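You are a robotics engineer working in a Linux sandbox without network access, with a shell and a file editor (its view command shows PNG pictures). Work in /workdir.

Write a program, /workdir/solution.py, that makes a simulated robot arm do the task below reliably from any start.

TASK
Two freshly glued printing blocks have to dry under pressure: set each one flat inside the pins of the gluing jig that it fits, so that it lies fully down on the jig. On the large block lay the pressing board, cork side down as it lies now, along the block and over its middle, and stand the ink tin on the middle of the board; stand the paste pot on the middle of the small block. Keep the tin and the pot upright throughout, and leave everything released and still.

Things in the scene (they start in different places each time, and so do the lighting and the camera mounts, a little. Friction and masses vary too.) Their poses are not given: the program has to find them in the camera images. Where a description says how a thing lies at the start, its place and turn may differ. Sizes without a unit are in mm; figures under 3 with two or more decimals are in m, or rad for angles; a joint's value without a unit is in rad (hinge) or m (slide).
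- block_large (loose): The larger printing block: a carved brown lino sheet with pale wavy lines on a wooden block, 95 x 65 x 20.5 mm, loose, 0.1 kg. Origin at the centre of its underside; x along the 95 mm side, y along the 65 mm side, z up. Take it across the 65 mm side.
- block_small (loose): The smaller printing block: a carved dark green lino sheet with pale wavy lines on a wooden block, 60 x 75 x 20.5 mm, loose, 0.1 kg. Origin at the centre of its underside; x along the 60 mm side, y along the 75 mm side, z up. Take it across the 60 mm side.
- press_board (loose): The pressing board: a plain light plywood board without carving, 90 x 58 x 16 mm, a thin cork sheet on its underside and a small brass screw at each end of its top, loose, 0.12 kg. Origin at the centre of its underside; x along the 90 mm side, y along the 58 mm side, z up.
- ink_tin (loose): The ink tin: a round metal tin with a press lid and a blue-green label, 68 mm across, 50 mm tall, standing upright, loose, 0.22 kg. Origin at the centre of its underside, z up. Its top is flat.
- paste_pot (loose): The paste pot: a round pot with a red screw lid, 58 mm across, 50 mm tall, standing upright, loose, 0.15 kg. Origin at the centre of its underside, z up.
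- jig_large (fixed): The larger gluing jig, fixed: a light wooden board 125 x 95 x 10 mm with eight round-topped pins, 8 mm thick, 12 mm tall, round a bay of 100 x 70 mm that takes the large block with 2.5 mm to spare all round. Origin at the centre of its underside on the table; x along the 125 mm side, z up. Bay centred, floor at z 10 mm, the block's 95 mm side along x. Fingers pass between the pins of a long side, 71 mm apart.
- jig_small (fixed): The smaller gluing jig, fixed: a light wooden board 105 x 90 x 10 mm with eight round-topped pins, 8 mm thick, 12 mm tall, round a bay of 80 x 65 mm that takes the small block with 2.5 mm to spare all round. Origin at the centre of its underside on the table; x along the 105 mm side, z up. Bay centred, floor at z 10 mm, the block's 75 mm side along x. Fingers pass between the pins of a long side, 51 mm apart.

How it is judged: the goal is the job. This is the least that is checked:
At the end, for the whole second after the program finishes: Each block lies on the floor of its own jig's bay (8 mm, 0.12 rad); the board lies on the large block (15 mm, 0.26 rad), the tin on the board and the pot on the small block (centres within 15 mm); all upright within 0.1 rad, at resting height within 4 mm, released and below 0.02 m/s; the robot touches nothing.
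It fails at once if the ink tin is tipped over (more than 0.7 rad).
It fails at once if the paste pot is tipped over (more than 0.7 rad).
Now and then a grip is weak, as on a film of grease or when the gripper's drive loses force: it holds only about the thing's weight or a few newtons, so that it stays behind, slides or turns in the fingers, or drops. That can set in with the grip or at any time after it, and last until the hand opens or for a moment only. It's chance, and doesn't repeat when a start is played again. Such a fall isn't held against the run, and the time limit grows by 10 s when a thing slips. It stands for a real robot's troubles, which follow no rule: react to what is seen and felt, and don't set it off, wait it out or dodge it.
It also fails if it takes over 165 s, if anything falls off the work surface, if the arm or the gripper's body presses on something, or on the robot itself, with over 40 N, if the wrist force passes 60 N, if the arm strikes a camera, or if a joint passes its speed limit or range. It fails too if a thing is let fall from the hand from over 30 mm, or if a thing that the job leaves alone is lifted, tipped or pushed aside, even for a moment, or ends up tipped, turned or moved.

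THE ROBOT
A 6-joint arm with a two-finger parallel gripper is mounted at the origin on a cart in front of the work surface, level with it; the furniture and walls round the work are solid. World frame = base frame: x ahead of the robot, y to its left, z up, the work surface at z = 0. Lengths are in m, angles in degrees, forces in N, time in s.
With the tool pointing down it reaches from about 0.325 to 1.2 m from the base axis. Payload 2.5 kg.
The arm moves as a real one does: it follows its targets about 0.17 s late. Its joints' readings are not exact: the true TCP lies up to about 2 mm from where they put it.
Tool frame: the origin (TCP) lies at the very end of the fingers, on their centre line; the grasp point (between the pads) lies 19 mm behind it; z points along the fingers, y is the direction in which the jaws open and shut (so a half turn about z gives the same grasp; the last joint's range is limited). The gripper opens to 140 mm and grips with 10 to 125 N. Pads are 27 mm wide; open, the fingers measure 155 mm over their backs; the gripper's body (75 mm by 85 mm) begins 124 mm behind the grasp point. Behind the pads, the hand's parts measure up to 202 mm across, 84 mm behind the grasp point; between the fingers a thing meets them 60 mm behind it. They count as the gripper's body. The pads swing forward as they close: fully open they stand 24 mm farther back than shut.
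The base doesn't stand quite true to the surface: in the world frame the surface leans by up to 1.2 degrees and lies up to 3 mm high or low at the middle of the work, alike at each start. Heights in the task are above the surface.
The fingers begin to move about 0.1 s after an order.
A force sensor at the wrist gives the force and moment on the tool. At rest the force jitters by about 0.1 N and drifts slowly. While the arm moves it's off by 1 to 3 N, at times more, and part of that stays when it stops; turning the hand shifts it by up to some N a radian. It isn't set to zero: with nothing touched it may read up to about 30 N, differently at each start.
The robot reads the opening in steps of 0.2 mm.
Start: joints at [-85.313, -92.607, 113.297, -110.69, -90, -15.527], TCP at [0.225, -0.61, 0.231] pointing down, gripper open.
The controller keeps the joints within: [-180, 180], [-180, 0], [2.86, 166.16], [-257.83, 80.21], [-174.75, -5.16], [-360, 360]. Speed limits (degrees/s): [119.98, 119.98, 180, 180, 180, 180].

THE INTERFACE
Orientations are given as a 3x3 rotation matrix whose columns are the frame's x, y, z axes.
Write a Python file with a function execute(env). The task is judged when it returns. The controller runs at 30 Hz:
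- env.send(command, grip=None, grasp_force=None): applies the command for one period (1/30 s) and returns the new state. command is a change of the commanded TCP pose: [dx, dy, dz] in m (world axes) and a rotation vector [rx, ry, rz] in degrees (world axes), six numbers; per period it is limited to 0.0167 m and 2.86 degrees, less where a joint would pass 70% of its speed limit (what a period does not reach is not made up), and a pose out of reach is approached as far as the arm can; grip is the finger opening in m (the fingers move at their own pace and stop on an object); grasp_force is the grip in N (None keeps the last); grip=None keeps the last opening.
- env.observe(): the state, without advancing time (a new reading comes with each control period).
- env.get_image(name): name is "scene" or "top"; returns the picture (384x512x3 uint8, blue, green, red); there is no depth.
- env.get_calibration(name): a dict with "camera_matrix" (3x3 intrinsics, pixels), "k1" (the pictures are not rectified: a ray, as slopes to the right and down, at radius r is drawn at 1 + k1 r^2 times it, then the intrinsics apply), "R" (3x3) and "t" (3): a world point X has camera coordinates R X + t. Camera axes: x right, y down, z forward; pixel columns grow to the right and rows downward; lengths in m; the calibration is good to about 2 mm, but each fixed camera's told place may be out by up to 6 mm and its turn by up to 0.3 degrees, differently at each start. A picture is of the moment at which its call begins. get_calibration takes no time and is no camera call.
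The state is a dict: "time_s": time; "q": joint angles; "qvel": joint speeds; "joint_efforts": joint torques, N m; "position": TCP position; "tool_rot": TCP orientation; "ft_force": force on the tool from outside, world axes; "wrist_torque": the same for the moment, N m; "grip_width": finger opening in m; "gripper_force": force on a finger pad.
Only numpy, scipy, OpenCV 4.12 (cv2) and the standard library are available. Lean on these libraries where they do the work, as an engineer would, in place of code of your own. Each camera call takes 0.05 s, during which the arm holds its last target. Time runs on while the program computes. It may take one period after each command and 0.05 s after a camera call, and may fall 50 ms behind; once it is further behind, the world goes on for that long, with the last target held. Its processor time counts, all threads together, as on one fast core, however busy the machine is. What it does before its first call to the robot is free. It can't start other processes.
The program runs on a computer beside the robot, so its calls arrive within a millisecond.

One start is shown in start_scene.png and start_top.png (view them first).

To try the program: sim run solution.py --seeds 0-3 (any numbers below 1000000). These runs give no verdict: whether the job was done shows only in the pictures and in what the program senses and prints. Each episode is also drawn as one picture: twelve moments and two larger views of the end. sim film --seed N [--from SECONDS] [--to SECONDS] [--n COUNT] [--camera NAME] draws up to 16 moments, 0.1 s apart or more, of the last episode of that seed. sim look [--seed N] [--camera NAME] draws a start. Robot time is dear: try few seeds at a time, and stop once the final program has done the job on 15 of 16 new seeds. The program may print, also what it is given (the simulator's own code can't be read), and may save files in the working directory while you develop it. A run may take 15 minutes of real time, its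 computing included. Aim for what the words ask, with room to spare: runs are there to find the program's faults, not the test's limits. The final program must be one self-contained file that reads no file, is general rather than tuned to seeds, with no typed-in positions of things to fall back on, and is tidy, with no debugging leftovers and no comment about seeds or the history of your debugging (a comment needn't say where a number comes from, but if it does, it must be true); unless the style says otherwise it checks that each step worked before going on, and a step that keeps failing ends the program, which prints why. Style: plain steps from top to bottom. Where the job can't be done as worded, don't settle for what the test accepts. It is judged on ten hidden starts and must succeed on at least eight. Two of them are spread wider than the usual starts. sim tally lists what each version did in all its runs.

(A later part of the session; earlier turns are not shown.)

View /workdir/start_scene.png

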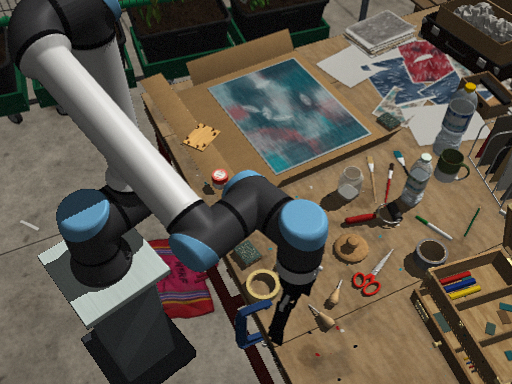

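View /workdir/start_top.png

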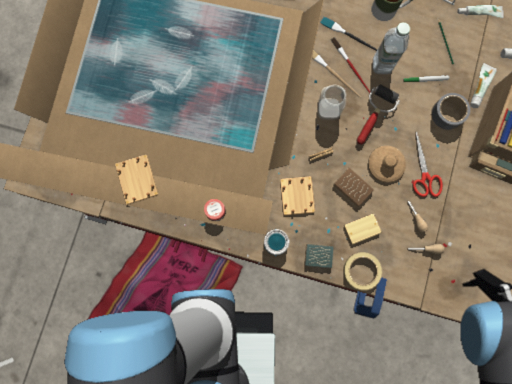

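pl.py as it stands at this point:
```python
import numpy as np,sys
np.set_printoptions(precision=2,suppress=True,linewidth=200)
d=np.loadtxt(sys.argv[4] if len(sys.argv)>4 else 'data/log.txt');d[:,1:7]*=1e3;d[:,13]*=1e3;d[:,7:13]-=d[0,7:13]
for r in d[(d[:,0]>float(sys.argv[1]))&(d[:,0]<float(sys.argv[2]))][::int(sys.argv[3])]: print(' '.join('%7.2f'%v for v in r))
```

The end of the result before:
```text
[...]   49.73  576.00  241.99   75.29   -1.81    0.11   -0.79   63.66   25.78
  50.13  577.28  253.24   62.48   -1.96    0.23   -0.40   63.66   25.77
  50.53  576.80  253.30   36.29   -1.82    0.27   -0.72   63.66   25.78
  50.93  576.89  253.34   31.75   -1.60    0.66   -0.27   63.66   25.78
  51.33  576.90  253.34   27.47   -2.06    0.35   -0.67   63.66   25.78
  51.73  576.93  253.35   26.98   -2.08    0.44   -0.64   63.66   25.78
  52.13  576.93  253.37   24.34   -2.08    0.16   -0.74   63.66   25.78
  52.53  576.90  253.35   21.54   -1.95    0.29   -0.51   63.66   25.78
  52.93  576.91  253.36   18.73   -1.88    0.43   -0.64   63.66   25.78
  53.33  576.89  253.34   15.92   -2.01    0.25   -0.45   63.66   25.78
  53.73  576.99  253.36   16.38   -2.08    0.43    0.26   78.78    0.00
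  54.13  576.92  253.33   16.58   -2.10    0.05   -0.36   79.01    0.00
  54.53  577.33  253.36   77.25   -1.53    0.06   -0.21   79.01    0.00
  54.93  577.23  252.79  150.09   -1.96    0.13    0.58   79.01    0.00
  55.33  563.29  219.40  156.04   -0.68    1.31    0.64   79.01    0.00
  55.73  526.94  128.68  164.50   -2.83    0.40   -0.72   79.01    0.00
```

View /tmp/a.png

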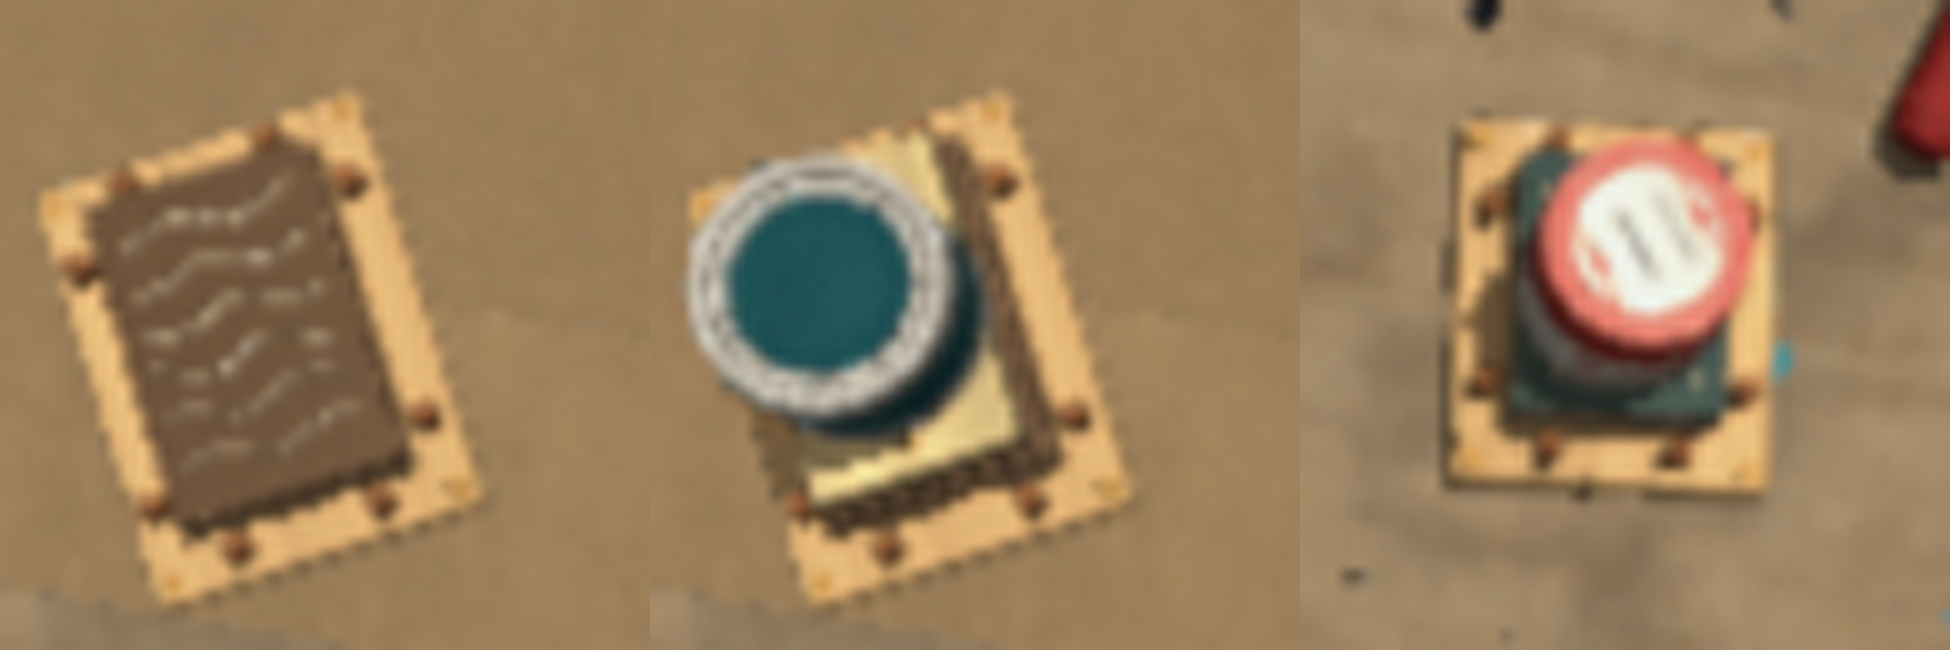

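```bash
cd /workdir; cat > run.sh <<'E'
for s in "$@"; do sim run dev.py --seeds $s > data/out_$s.txt 2>&1; cat data/out_$s.txt | uniq | grep -v "near\|lies on" | sed 's/ Pose.*//; s/np.float64//g'; done
E
sim run dev.py --seeds 4,20,23,10 > data/o.txt 2>&1; cat data/o.txt | uniq | sed 's/ Pose.*//; s/np.float64//g'
```

```text
seed 4: ran (121.44 s, 6.17 s of it while the program computed)
  peaks (forces smoothed over 0.04 s; joint_speed as a share of its limit): {'wrist_N': 12.34, 'joint_speed': 0.5}
  printed:
    TAG 87907
      find jig_large 0.7
      find jig_small 0.91
    plane [-0.01764665  0.0098944   0.01066193] [(-0.03), (0.02), (0.01), (-0.06), (0.03), (0.03)] shift [[ 7.80765865 -2.60383837]
     [ 5.19677208 -0.27916001]] [0.9945774  0.00478431] 37.8417
      find block_large 0.82
      find block_small 0.93
      find ink_tin 0.78
      find paste_pot 0.79
      find press_board 0.81
      near block_large 0.82
      gripped block_large 0.063662 26.3042351603508 47.5833
      set block_large 0.32 0.063662 26.688042283058167 53.7167
      near block_large 0.74
      at block_large [ 1.37 -0.38] 0.02
    block_large lies on jig_large
      near block_small 0.93
      gripped block_small 0.058624 26.302758157253265 62.3917
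      set block_small 0.27 0.058624 26.691631972789764 69.8917
      near block_small 0.86
      at block_small [-0.26 -1.33] 0.18
    block_small lies on jig_small
      near press_board 0.81
      gripped press_board 0.056563 25.437284409999847 79.6917
      set press_board -0.08 0.056792 20.624930262565613 84.0917
      near press_board 0.77
      at press_board [-1.05 -0.12] 0.17
    press_board lies on block_large
      near paste_pot 0.79
      gripped paste_pot 0.057021 25.422666370868683 95.0417
      set paste_pot -0.09 0.057021 25.625306367874146 100.375
      near paste_pot 0.76
      at paste_pot [ 0.83 -0.88] 0.0
    paste_pot lies on block_small
      near ink_tin 0.79
      gripped ink_tin 0.066868 26.26851350069046 111.8583
      set ink_tin -0.11 0.066868 26.643109917640686 115.9917
      near ink_tin 0.76
      at ink_tin [-0.1  0.6] 0.0
    ink_tin lies on press_board
    Both blocks are drying under pressure.
seed 20: ran (120.51 s, 6.21 s of it while the program computed)
  peaks (forces smoothed over 0.04 s; joint_speed as a share of its limit): {'wrist_N': 13.79, 'joint_speed': 0.51}
  printed:
    TAG 07489
      find jig_large 0.92
      find jig_small 0.92
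    plane [-0.01591046  0.01002916  0.00962667] [(-0.06), (0.04), (0.01), (-0.11), (0.05), (0.06)] shift [[1.3757073  6.33036869]
     [3.09553381 5.30813257]] [ 1.00217383 -0.0033478 ] 35.9167
      find block_large 0.83
      find block_small 0.83
      find ink_tin 0.87
      find paste_pot 0.78
      find press_board 0.65
      near block_large 0.83
      gripped block_large 0.063662 26.0687917470932 44.725
      set block_large 0.03 0.063662 26.504175066947937 52.0917
      near block_large 0.77
      at block_large [ 1.33 -0.07] 0.85
    block_large lies on jig_large
      near block_small 0.83
      gripped block_small 0.058853 25.142510533332825 62.75
      set block_small 0.04 0.058853 25.85491418838501 68.55
      near block_small 0.83
      at block_small [1.31 0.86] 1.19
    block_small lies on jig_small
      near press_board 0.64
      gripped press_board 0.056563 25.491425693035126 77.1333
      set press_board -0.46 0.056563 26.03468030691147 82.4
      near press_board 0.91
      at press_board [ 0.48 -0.85] 1.38
    press_board lies on block_large
      near paste_pot 0.8
      gripped paste_pot 0.057021 24.60648089647293 93.45
      set paste_pot -0.55 0.057021 25.937187373638153 98.85
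      near paste_pot 0.82
      at paste_pot [ 0.8  -0.71] 0.0
    paste_pot lies on block_small
      near ink_tin 0.87
      gripped ink_tin 0.066868 25.82048535346985 109.6583
      set ink_tin -0.41 0.066868 26.54687136411667 113.8583
      near ink_tin 0.87
      at ink_tin [ 0.26 -1.16] 0.0
    ink_tin lies on press_board
    Both blocks are drying under pressure.
seed 23: ran (140.39 s, 9.12 s of it while the program computed)
  peaks (forces smoothed over 0.04 s; joint_speed as a share of its limit): {'wrist_N': 13.75, 'joint_speed': 0.5}
  printed:
    TAG 30522
      find jig_large 0.85
      find jig_small 0.77
    plane [-0.01780802  0.00993564  0.0107568 ] [(-0.04), (-0.0), (0.04), (-0.1), (0.08), (0.02)] shift [[-0.14346018  2.58553862]
     [-2.48900751  2.72877907]] [0.99974987 0.00478653] 36.0167
      find block_large 0.83
      find block_small 0.87
      find ink_tin 0.89
      find paste_pot 0.87
      find press_board 0.89
      near block_large 0.83
      gripped block_large 0.063662 26.086949408054352 44.9917
      set block_large 0.24 0.063662 26.431363821029663 51.425
      near block_large 0.81
      at block_large [ 0.99 -0.51] 0.31
    block_large lies on jig_large
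      near block_small 0.87
      gripped block_small 0.058624 26.4949893951416 60.5
      set block_small 0.26 0.058624 26.888761818408966 68.3667
      near block_small 0.86
      at block_small [-0.53 -1.31] 0.07
    block_small lies on jig_small
      near press_board 0.89
      gripped press_board 0.057708 5.039956793189049 78.1167
      near press_board 0
      find press_board 0.89
      near press_board 0.89
      at press_board [-201.78  -67.06] 4.49
    press_board is not on block_large yet
      gripped press_board 0.057708 3.918060287833214 87.425
      near press_board 0
      find press_board 0.89
      near press_board 0.89
      at press_board [-201.66  -67.13] 4.26
    press_board is not on block_large yet
      gripped press_board 0.056563 25.595758259296417 96.6417
      set press_board -0.24 0.056563 26.14783465862274 100.9083
      near press_board 0.87
      at press_board [-0.65 -0.12] 0.03
    press_board lies on block_large
      near paste_pot 0.87
      gripped paste_pot 0.057021 25.537086725234985 111.4167
      set paste_pot -0.27 0.057021 25.97985416650772 117.35
      near paste_pot 0.83
      at paste_pot [ 1.05 -0.36] 0.0
    paste_pot lies on block_small
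      near ink_tin 0.89
      gripped ink_tin 0.066868 26.370903253555298 129.7417
      set ink_tin -0.14 0.066868 26.64679706096649 135.075
      near ink_tin 0.88
      at ink_tin [1.38 2.1 ] 0.0
    ink_tin lies on press_board
    Both blocks are drying under pressure.
seed 10: ran (120.39 s, 6.16 s of it while the program computed)
  peaks (forces smoothed over 0.04 s; joint_speed as a share of its limit): {'wrist_N': 13.29, 'joint_speed': 0.54}
  printed:
    TAG 01288
      find jig_large 0.96
      find jig_small 0.8
    plane [-0.01684523  0.01002121  0.01015854] [(-0.02), (0.01), (0.01), (-0.07), (0.04), (0.03)] shift [[ 0.79713714 -3.71740745]
     [-0.16767528 -3.28441345]] [0.99914888 0.00164753] 37.5167
      find block_large 0.87
      find block_small 0.86
      find ink_tin 0.9
      find paste_pot 0.91
      find press_board 0.91
      near block_large 0.87
      gripped block_large 0.063662 26.56378000974655 45.9833
      set block_large 0.07 0.063662 26.93693518638611 51.5833
      near block_large 0.83
      at block_large [-3.35  0.05] 0.29
    block_large lies on jig_large
      near block_small 0.86
      gripped block_small 0.058624 26.64919674396515 60.7
      set block_small 0.1 0.058624 27.16024249792099 68.6333
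      near block_small 0.81
      at block_small [-0.31 -1.32] 0.12
    block_small lies on jig_small
      near press_board 0.91
      gripped press_board 0.056563 26.019853055477142 78.3833
      set press_board -0.28 0.056563 26.251552999019623 83.95
      near press_board 0.84
      at press_board [0.36 0.36] 0.18
    press_board lies on block_large
      near paste_pot 0.91
      gripped paste_pot 0.057021 25.15609234571457 94.275
      set paste_pot -0.26 0.057021 25.77084477556582 100.0083
      near paste_pot 0.87
      at paste_pot [ 0.25 -0.97] 0.0
    paste_pot lies on block_small
      near ink_tin 0.9
      gripped ink_tin 0.066868 25.892339050769806 111.1417
      set ink_tin -0.26 0.066868 26.411288380622864 115.275
      near ink_tin 0.89
      at ink_tin [-0.61  0.37] 0.0
    ink_tin lies on press_board
    Both blocks are drying under pressure.
seed 4 drawn, picture: /workdir/pics/film_11_4.png
seed 10 drawn, picture: /workdir/pics/film_11_10.png
seed 20 drawn, picture: /workdir/pics/film_11_20.png
seed 23 drawn, picture: /workdir/pics/film_11_23.png
4 run
```

```bash
cd /workdir; python3 pl.py 77.2 80 2 data/log30522.txt | cut -c1-8,33-80,105-; echo;python3 pl.py 86.6 89 2 data/log30522.txt | cut -c1-8,33-80,105-; echo; python3 pl.py 79 85 4 data/log87907.txt | cut -c1-8,33-80,105-; echo; python3 pl.py 49.5 52.4 2 data/log01288.txt | cut -c1-8,33-; python3 -c "
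import cv2,glob,numpy as np
r=[]
for t in ('87907','07489','30522','01288'):
    f=sorted(glob.glob('data/%s_*'%t));r.append(np.hstack([cv2.resize(cv2.imread(x)[110:290,90:400],None,fx=3,fy=3,interpolation=cv2.INTER_CUBIC) for x in (f[1],f[-1])]))
cv2.imwrite('/tmp/a.png',np.vstack(r))"
```

View /tmp/a.png

```text
  77.22  373.13 -228.95    8.26   -2.09   -2.06    0.36   71.91    0.00
  77.28  373.12 -228.93    7.24   -2.27   -1.99    0.30   71.91    0.00
  77.35  373.14 -228.95    6.27   -2.00   -1.92    0.16   71.91    0.00
  77.42  373.13 -228.93    5.35   -1.76   -1.85    0.05   71.91    0.00
  77.48  373.11 -228.95    4.81   -1.98   -1.90   -0.21   71.91    0.00
  77.55  373.11 -228.96    4.56   -1.87   -1.87   -0.11   71.91    0.00
  77.62  373.14 -228.95    4.43   -1.86   -1.81   -0.09   71.91    0.00
  77.68  373.14 -228.97    4.39   -2.86   -0.79    3.36   57.94    1.99
  77.75  373.29 -229.14    4.52   -2.26   -1.38    4.14   56.56   25.55
  77.82  373.31 -229.16    4.54   -2.43   -1.17    4.72   56.56   25.60
  77.88  373.32 -229.19    4.55   -1.65   -2.08    1.93   56.56   25.38
  77.95  373.26 -229.10    4.46   -2.11   -2.25   -0.75   57.02   19.86
  78.02  373.19 -229.04    4.38   -1.68   -2.36    0.12   57.71    5.64
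  78.08  373.18 -229.03    4.36   -1.79   -2.28    0.28   57.71    5.08
  78.15  373.18 -229.00    4.36   -1.82   -2.24    0.27   57.71    5.03
  78.22  373.10 -228.93    4.48   -1.88   -2.27   -1.16   57.71    4.96
  78.28  372.99 -228.82    5.83   -1.90   -2.76   -1.66   57.71    4.79
  78.35  372.94 -228.72    9.82   -2.75   -2.51   -2.38   57.71    4.27
  78.42  372.95 -228.76   16.88   -2.26   -1.94   -0.74   55.19    0.00
  78.48  373.06 -228.87   26.54   -2.60   -0.95   -0.67   46.03    0.00
  78.55  373.37 -229.23   36.67   -2.69   -1.72    0.58   46.03    0.00
  78.62  373.52 -229.45   43.16   -2.05   -1.86    1.71   46.03    0.00
  78.68  373.42 -229.31   46.32   -1.77   -2.19    0.60   46.03    0.00
  78.75  373.33 -229.20   47.79   -2.03   -1.47    0.11   60.00    0.00
  78.82  373.24 -229.08   48.41   -1.88   -1.90   -0.02   71.68    0.00
  78.88  373.19 -229.03   48.70   -2.00   -1.97   -0.08   71.91    0.00
  78.95  373.17 -229.03   48.81   -2.12   -1.97   -0.17   71.91    0.00
  79.02  373.14 -228.97   48.84   -2.01   -2.02   -0.19   71.91    0.00
  79.08  373.14 -228.97   48.89   -1.98   -1.94   -0.16   71.91    0.00
  79.15  373.13 -228.93   48.90   -1.97   -2.07   -0.33   71.91    0.00
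  79.22  373.08 -228.87   49.59   -1.71   -1.88   -0.91   71.91    0.00
  79.28  372.94 -228.71   52.60   -1.13   -1.34   -1.58   71.91    0.00
  79.35  372.92 -228.69   59.23   -1.34   -2.24   -1.13   71.91    0.00
  79.42  373.01 -228.81   69.58   -1.72   -1.75   -0.50   71.91    0.00
  79.48  373.15 -229.04   82.93   -2.97   -2.46   -0.39   71.91    0.00
  79.55  373.37 -229.30   98.09   -3.00   -3.18   -0.50   71.91    0.00
  79.62  373.52 -229.48  113.42   -1.85   -2.45    0.71   71.91    0.00
  79.68  373.59 -229.58  127.33   -1.63   -2.53    1.80   71.91    0.00
  79.75  373.61 -229.64  138.34   -2.43   -2.32    1.51   71.91    0.00
  79.82  373.50 -229.74  145.36   -1.70   -1.54    1.10   71.91    0.00
  79.88  372.89 -230.69  149.15   -1.75   -1.38    0.50   71.91    0.00
  79.95  371.37 -233.99  151.48   -1.31   -1.14    0.09   71.91    0.00

  86.62  373.16 -229.03    6.77   -2.20   -2.06    0.18   71.91    0.00
  86.69  373.15 -229.04    5.81   -2.07   -1.94    0.21   71.91    0.00
  86.76  373.10 -228.98    5.02   -2.05   -2.27   -0.36   71.91    0.00
  86.83  373.11 -228.98    4.65   -1.95   -2.24   -0.10   71.91    0.00
  86.89  373.12 -229.01    4.46   -1.93   -2.14   -0.06   71.91    0.00
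  86.96  373.12 -228.99    4.37   -1.82   -1.96   -0.19   66.18    0.00
  87.03  373.28 -229.22    4.53   -2.09   -1.71    3.88   56.56   25.56
  87.09  373.31 -229.21    4.53   -2.38   -1.13    4.63   56.56   25.56
  87.16  373.28 -229.21    4.50   -2.51   -1.09    4.85   56.56   25.58
  87.22  373.29 -229.20    4.49   -1.88   -1.95    2.92   56.56   25.44
  87.29  373.21 -229.11    4.41   -1.89   -2.49    0.17   57.71    5.73
  87.36  373.18 -229.06    4.35   -1.68   -2.39    0.14   57.71    4.05
  87.42  373.19 -229.07    4.37   -1.70   -2.36    0.40   57.71    3.92
  87.49  373.17 -229.05    4.37   -1.64   -2.17   -0.36   57.71    3.86
  87.56  373.07 -228.96    4.91   -1.89   -2.20   -1.05   57.71    3.80
  87.62  372.97 -228.84    7.47   -2.21   -1.95   -1.64   57.71    3.56
  87.69  372.93 -228.81   12.99   -2.44   -1.91   -1.22   57.71    2.78
  87.76  373.02 -228.90   21.46   -1.39   -1.55   -0.69   47.17    0.00
  87.83  373.18 -229.10   31.89   -2.21   -1.30    0.52   46.03    0.00
  87.89  373.48 -229.47   40.43   -1.61   -2.38    1.36   46.03    0.00
  87.96  373.48 -229.46   45.04   -1.77   -1.94    0.97   46.03    0.00
  88.03  373.38 -229.33   47.22   -2.02   -1.48    0.34   51.98    0.00
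  88.09  373.28 -229.20   48.17   -1.86   -1.66    0.27   68.24    0.00
  88.16  373.20 -229.08   48.56   -2.04   -1.84    0.02   71.91    0.00
  88.22  373.19 -229.10   48.78   -1.99   -1.81   -0.06   71.91    0.00
  88.29  373.16 -229.01   48.82   -2.12   -1.75   -0.34   71.91    0.00
  88.36  373.15 -229.03   48.88   -2.06   -1.92   -0.25   71.91    0.00
  88.42  373.14 -229.02   48.90   -2.12   -1.92   -0.18   71.91    0.00
  88.49  373.08 -228.97   49.06   -2.11   -1.98   -0.79   71.91    0.00
  88.56  372.99 -228.85   50.67   -2.02   -1.85   -1.50   71.91    0.00
  88.62  372.91 -228.74   55.42   -1.31   -2.52   -1.09   71.91    0.00
  88.69  372.95 -228.76   63.96   -1.91   -1.48   -1.49   71.91    0.00
  88.76  373.11 -228.98   75.97   -2.09   -1.49   -1.15   71.91    0.00
  88.83  373.28 -229.22   90.40   -0.86   -0.78   -0.96   71.91    0.00
  88.89  373.45 -229.45  105.81   -1.55   -1.19    0.55   71.91    0.00
  88.96  373.57 -229.60  120.65   -2.80   -1.20    0.48   71.91    0.00

  79.03  405.46 -203.27    4.75    1.56    1.51   -0.09   71.91    0.00
  79.16  405.48 -203.29    4.18    1.66    1.28    0.17   71.91    0.00
  79.29  405.65 -203.49    4.24    1.18    2.45    5.65   56.56   25.49
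  79.42  405.66 -203.49    4.23    1.00    2.57    5.80   56.56   25.42
  79.56  405.69 -203.50    4.26    0.88    2.61    5.84   56.56   25.43
  79.69  405.67 -203.47    4.22    0.89    2.63    5.88   56.56   25.44
  79.83  405.41 -203.24    4.63    1.58    1.33   -2.15   56.56   25.16
  79.96  405.18 -203.00   12.60    1.75    0.90   -2.65   56.56   25.17
  80.09  405.42 -203.23   31.67    1.40    1.33   -1.57   56.56   25.17
  80.22  405.71 -203.55   54.01    1.37    0.91   -0.29   56.56   25.17
  80.36  405.92 -203.63   68.58    1.46    1.61   -0.19   56.56   25.17
  80.49  409.48 -203.78   72.70    0.01    1.79   -1.64   56.56   25.17
  80.62  422.37 -205.15   73.49   -0.25    1.07   -1.41   56.56   25.17
  80.76  445.37 -207.85   73.45   -1.05    1.85   -1.11   56.56   25.17
  80.89  476.54 -211.48   73.10    1.08    2.08   -1.24   56.56   25.17
  81.03  512.86 -215.58   72.56    1.38    1.23   -2.15   56.56   25.16
  81.16  550.56 -219.75   71.85    2.89    1.40   -1.71   56.56   25.16
  81.29  585.69 -223.44   71.04    1.41    0.72   -1.49   56.56   25.17
  81.42  614.73 -226.46   70.31    2.72    2.00   -0.75   56.56   25.17
  81.56  634.55 -228.38   69.75    2.28    1.68   -0.87   56.56   25.17
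  81.69  643.69 -229.35   68.88    1.73    1.21    0.30   56.56   25.17
  81.83  646.13 -229.60   60.92    1.23    1.49   -1.12   56.56   25.17
  81.96  646.19 -229.40   50.30    1.15    1.61   -2.40   56.56   25.18
  82.09  646.31 -229.40   46.72    0.44    1.53   -1.62   56.56   25.18
  82.22  646.41 -229.43   46.04    0.95    1.59   -1.20   56.56   25.17
  82.36  646.52 -229.54   45.24    0.91    1.43   -0.92   56.56   25.17
  82.49  646.49 -229.48   43.02    1.05    1.99   -1.30   56.56   25.17
  82.62  646.48 -229.46   40.43    0.98    1.68   -1.49   56.56   25.17
  82.76  646.50 -229.48   37.84    1.11    1.35   -1.41   56.56   25.17
  82.89  646.46 -229.47   35.26    0.79    1.70   -1.14   56.56   25.16
  83.03  646.43 -229.47   34.15    0.87    1.81   -1.27   56.56   25.16
  83.16  646.46 -229.47   33.94    0.96    1.57   -1.23   56.56   25.16
  83.29  646.45 -229.46   33.89    1.01    1.54   -1.29   56.79   20.92
  83.42  646.48 -229.49   33.82    1.09    1.40   -1.30   56.79   20.87
  83.56  646.50 -229.50   33.32    1.02    1.35   -0.89   56.79   20.87
  83.69  646.47 -229.47   32.45    0.79    1.36   -1.20   56.79   20.88
  83.83  646.49 -229.46   31.53    0.88    1.51   -1.30   56.79   20.88
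  83.96  646.48 -229.47   30.60    0.86    1.64   -1.31   56.79   20.88
  84.09  646.55 -229.52   29.75    0.52    2.23    2.30   56.79   20.62
  84.22  646.49 -229.44   29.97    0.81    1.31   -1.26   56.79   20.42
  84.36  646.51 -229.49   30.41    1.24    1.42    0.28   62.75    0.00
  84.49  646.57 -229.54   30.59    1.03    1.47    0.21   71.91    0.00
  84.62  646.56 -229.55   30.61    1.09    1.52    0.11   71.91    0.00
  84.76  646.57 -229.53   30.62    1.10    1.54    0.16   71.91    0.00
  84.89  646.35 -229.43   32.40    1.53    1.53   -0.98   71.91    0.00

  49.52  615.16 -328.97   21.00    0.82    0.13   -0.70    0.04   -0.51    0.80   63.66   26.17
  49.58  615.17 -328.99   21.00    0.91    0.11   -0.65    0.04   -0.51    0.80   63.66   26.17
  49.65  615.18 -328.98   20.97    0.80    0.08   -0.73    0.05   -0.50    0.81   63.66   26.17
  49.72  615.17 -328.97   20.95    0.87    0.21   -0.79    0.05   -0.50    0.80   63.66   26.17
  49.78  615.17 -329.02   20.92    0.81    0.17   -0.71    0.04   -0.51    0.81   63.66   26.17
  49.85  615.19 -328.98   20.72    0.78   -0.08   -0.67    0.04   -0.50    0.81   63.66   26.17
  49.92  615.22 -328.99   20.38    1.01    0.23   -0.54    0.03   -0.50    0.80   63.66   26.17
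  49.98  615.17 -328.94   19.91    0.72    0.26   -0.74    0.04   -0.50    0.80   63.66   26.17
  50.05  615.17 -329.01   19.50    0.91    0.22   -0.59    0.04   -0.50    0.81   63.66   26.17
  50.12  615.19 -329.00   19.08    0.85    0.09   -1.02    0.04   -0.49    0.81   63.66   26.17
  50.18  615.18 -328.97   18.60    0.71    0.14   -0.88    0.04   -0.51    0.80   63.66   26.17
  50.25  615.16 -328.99   18.13    0.76    0.25   -0.95    0.04   -0.50    0.81   63.66   26.17
  50.32  615.16 -328.96   17.64    0.92    0.17   -0.79    0.04   -0.50    0.80   63.66   26.17
  50.38  615.15 -328.98   17.16    0.73    0.20   -0.83    0.04   -0.50    0.81   63.66   26.17
  50.45  615.17 -328.95   16.70    0.72    0.49   -0.82    0.04   -0.50    0.80   63.66   26.17
  50.52  615.15 -328.99   16.27    0.89    0.29   -0.63    0.03   -0.51    0.80   63.66   26.17
  50.58  615.16 -328.98   15.79    0.68    0.15   -0.61    0.04   -0.51    0.81   63.66   26.17
  50.65  615.14 -328.95   15.30    0.78    0.44   -0.74    0.04   -0.50    0.81   63.66   26.17
  50.72  615.17 -328.98   14.86    0.93    0.14   -0.67    0.04   -0.50    0.81   63.66   26.17
  50.78  615.16 -328.97   14.39    0.95    0.19   -0.94    0.03   -0.50    0.80   63.66   26.17
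  50.85  615.17 -329.01   13.93    1.07    0.07   -0.74    0.04   -0.51    0.81   63.66   26.17
  50.92  615.18 -329.02   13.50    0.81    0.13   -0.85    0.05   -0.50    0.80   63.66   26.17
  50.98  615.15 -328.98   13.00    0.76   -0.02   -0.80    0.05   -0.50    0.81   63.66   26.17
  51.05  615.16 -328.98   12.53    0.83   -0.06   -0.70    0.04   -0.51    0.81   63.66   26.17
  51.12  615.17 -329.01   12.06    0.85    0.14   -0.98    0.03   -0.51    0.80   63.66   26.17
  51.18  615.17 -328.98   11.59    0.91   -0.00   -0.94    0.04   -0.50    0.80   63.66   26.17
  51.25  615.15 -329.00   11.14    0.69   -0.10   -0.67    0.04   -0.51    0.80   63.66   26.17
  51.32  615.14 -328.98   10.65    0.65    0.13   -0.70    0.04   -0.51    0.81   63.66   26.17
  51.38  615.18 -328.96   10.21    0.62    0.16   -0.84    0.05   -0.52    0.80   63.66   26.17
  51.45  615.18 -328.99    9.73    1.08    0.04   -0.81    0.04   -0.51    0.82   63.66   26.17
  51.52  615.15 -328.98    9.25    0.71    0.04   -0.76    0.04   -0.50    0.80   63.66   26.17
  51.58  615.36 -329.14    9.05   -0.47    1.12    8.84    0.78    0.01    0.82   63.66   26.94
  51.65  615.50 -329.24    9.15    1.64   -0.28    2.04    0.02   -0.65    0.80   63.66   26.38
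  51.72  615.29 -329.10    9.30    0.78    0.15   -0.62    0.05   -0.50    0.81   63.66   26.17
  51.78  615.20 -328.99    9.47    0.79    0.09   -0.81    0.05   -0.51    0.81   63.66   26.17
  51.85  615.16 -329.02    9.61    0.65    0.24    0.37    0.05   -0.50    0.81   69.62    0.00
  51.92  615.21 -329.06    9.73    0.77   -0.03    0.25    0.04   -0.50    0.80   78.78    0.00
  51.98  615.25 -329.07    9.78    0.84    0.07    0.17    0.04   -0.52    0.81   79.01    0.00
  52.05  615.23 -329.05    9.80    0.87    0.13    0.21    0.05   -0.50    0.80   79.01    0.00
  52.12  615.21 -329.05    9.77    0.88    0.01    0.22    0.04   -0.51    0.81   79.01    0.00
  52.18  615.19 -329.05    9.78    0.94    0.09    0.08    0.05   -0.51    0.80   79.01    0.00
  52.25  615.24 -329.03    9.79    0.88    0.11    0.24    0.04   -0.50    0.80   79.01    0.00
  52.32  615.17 -329.03    9.98    0.93    0.24   -0.15    0.04   -0.51    0.79   79.01    0.00
  52.38  615.01 -328.88   11.49    0.96   -0.00   -1.16    0.04   -0.51    0.80   79.01    0.00
```

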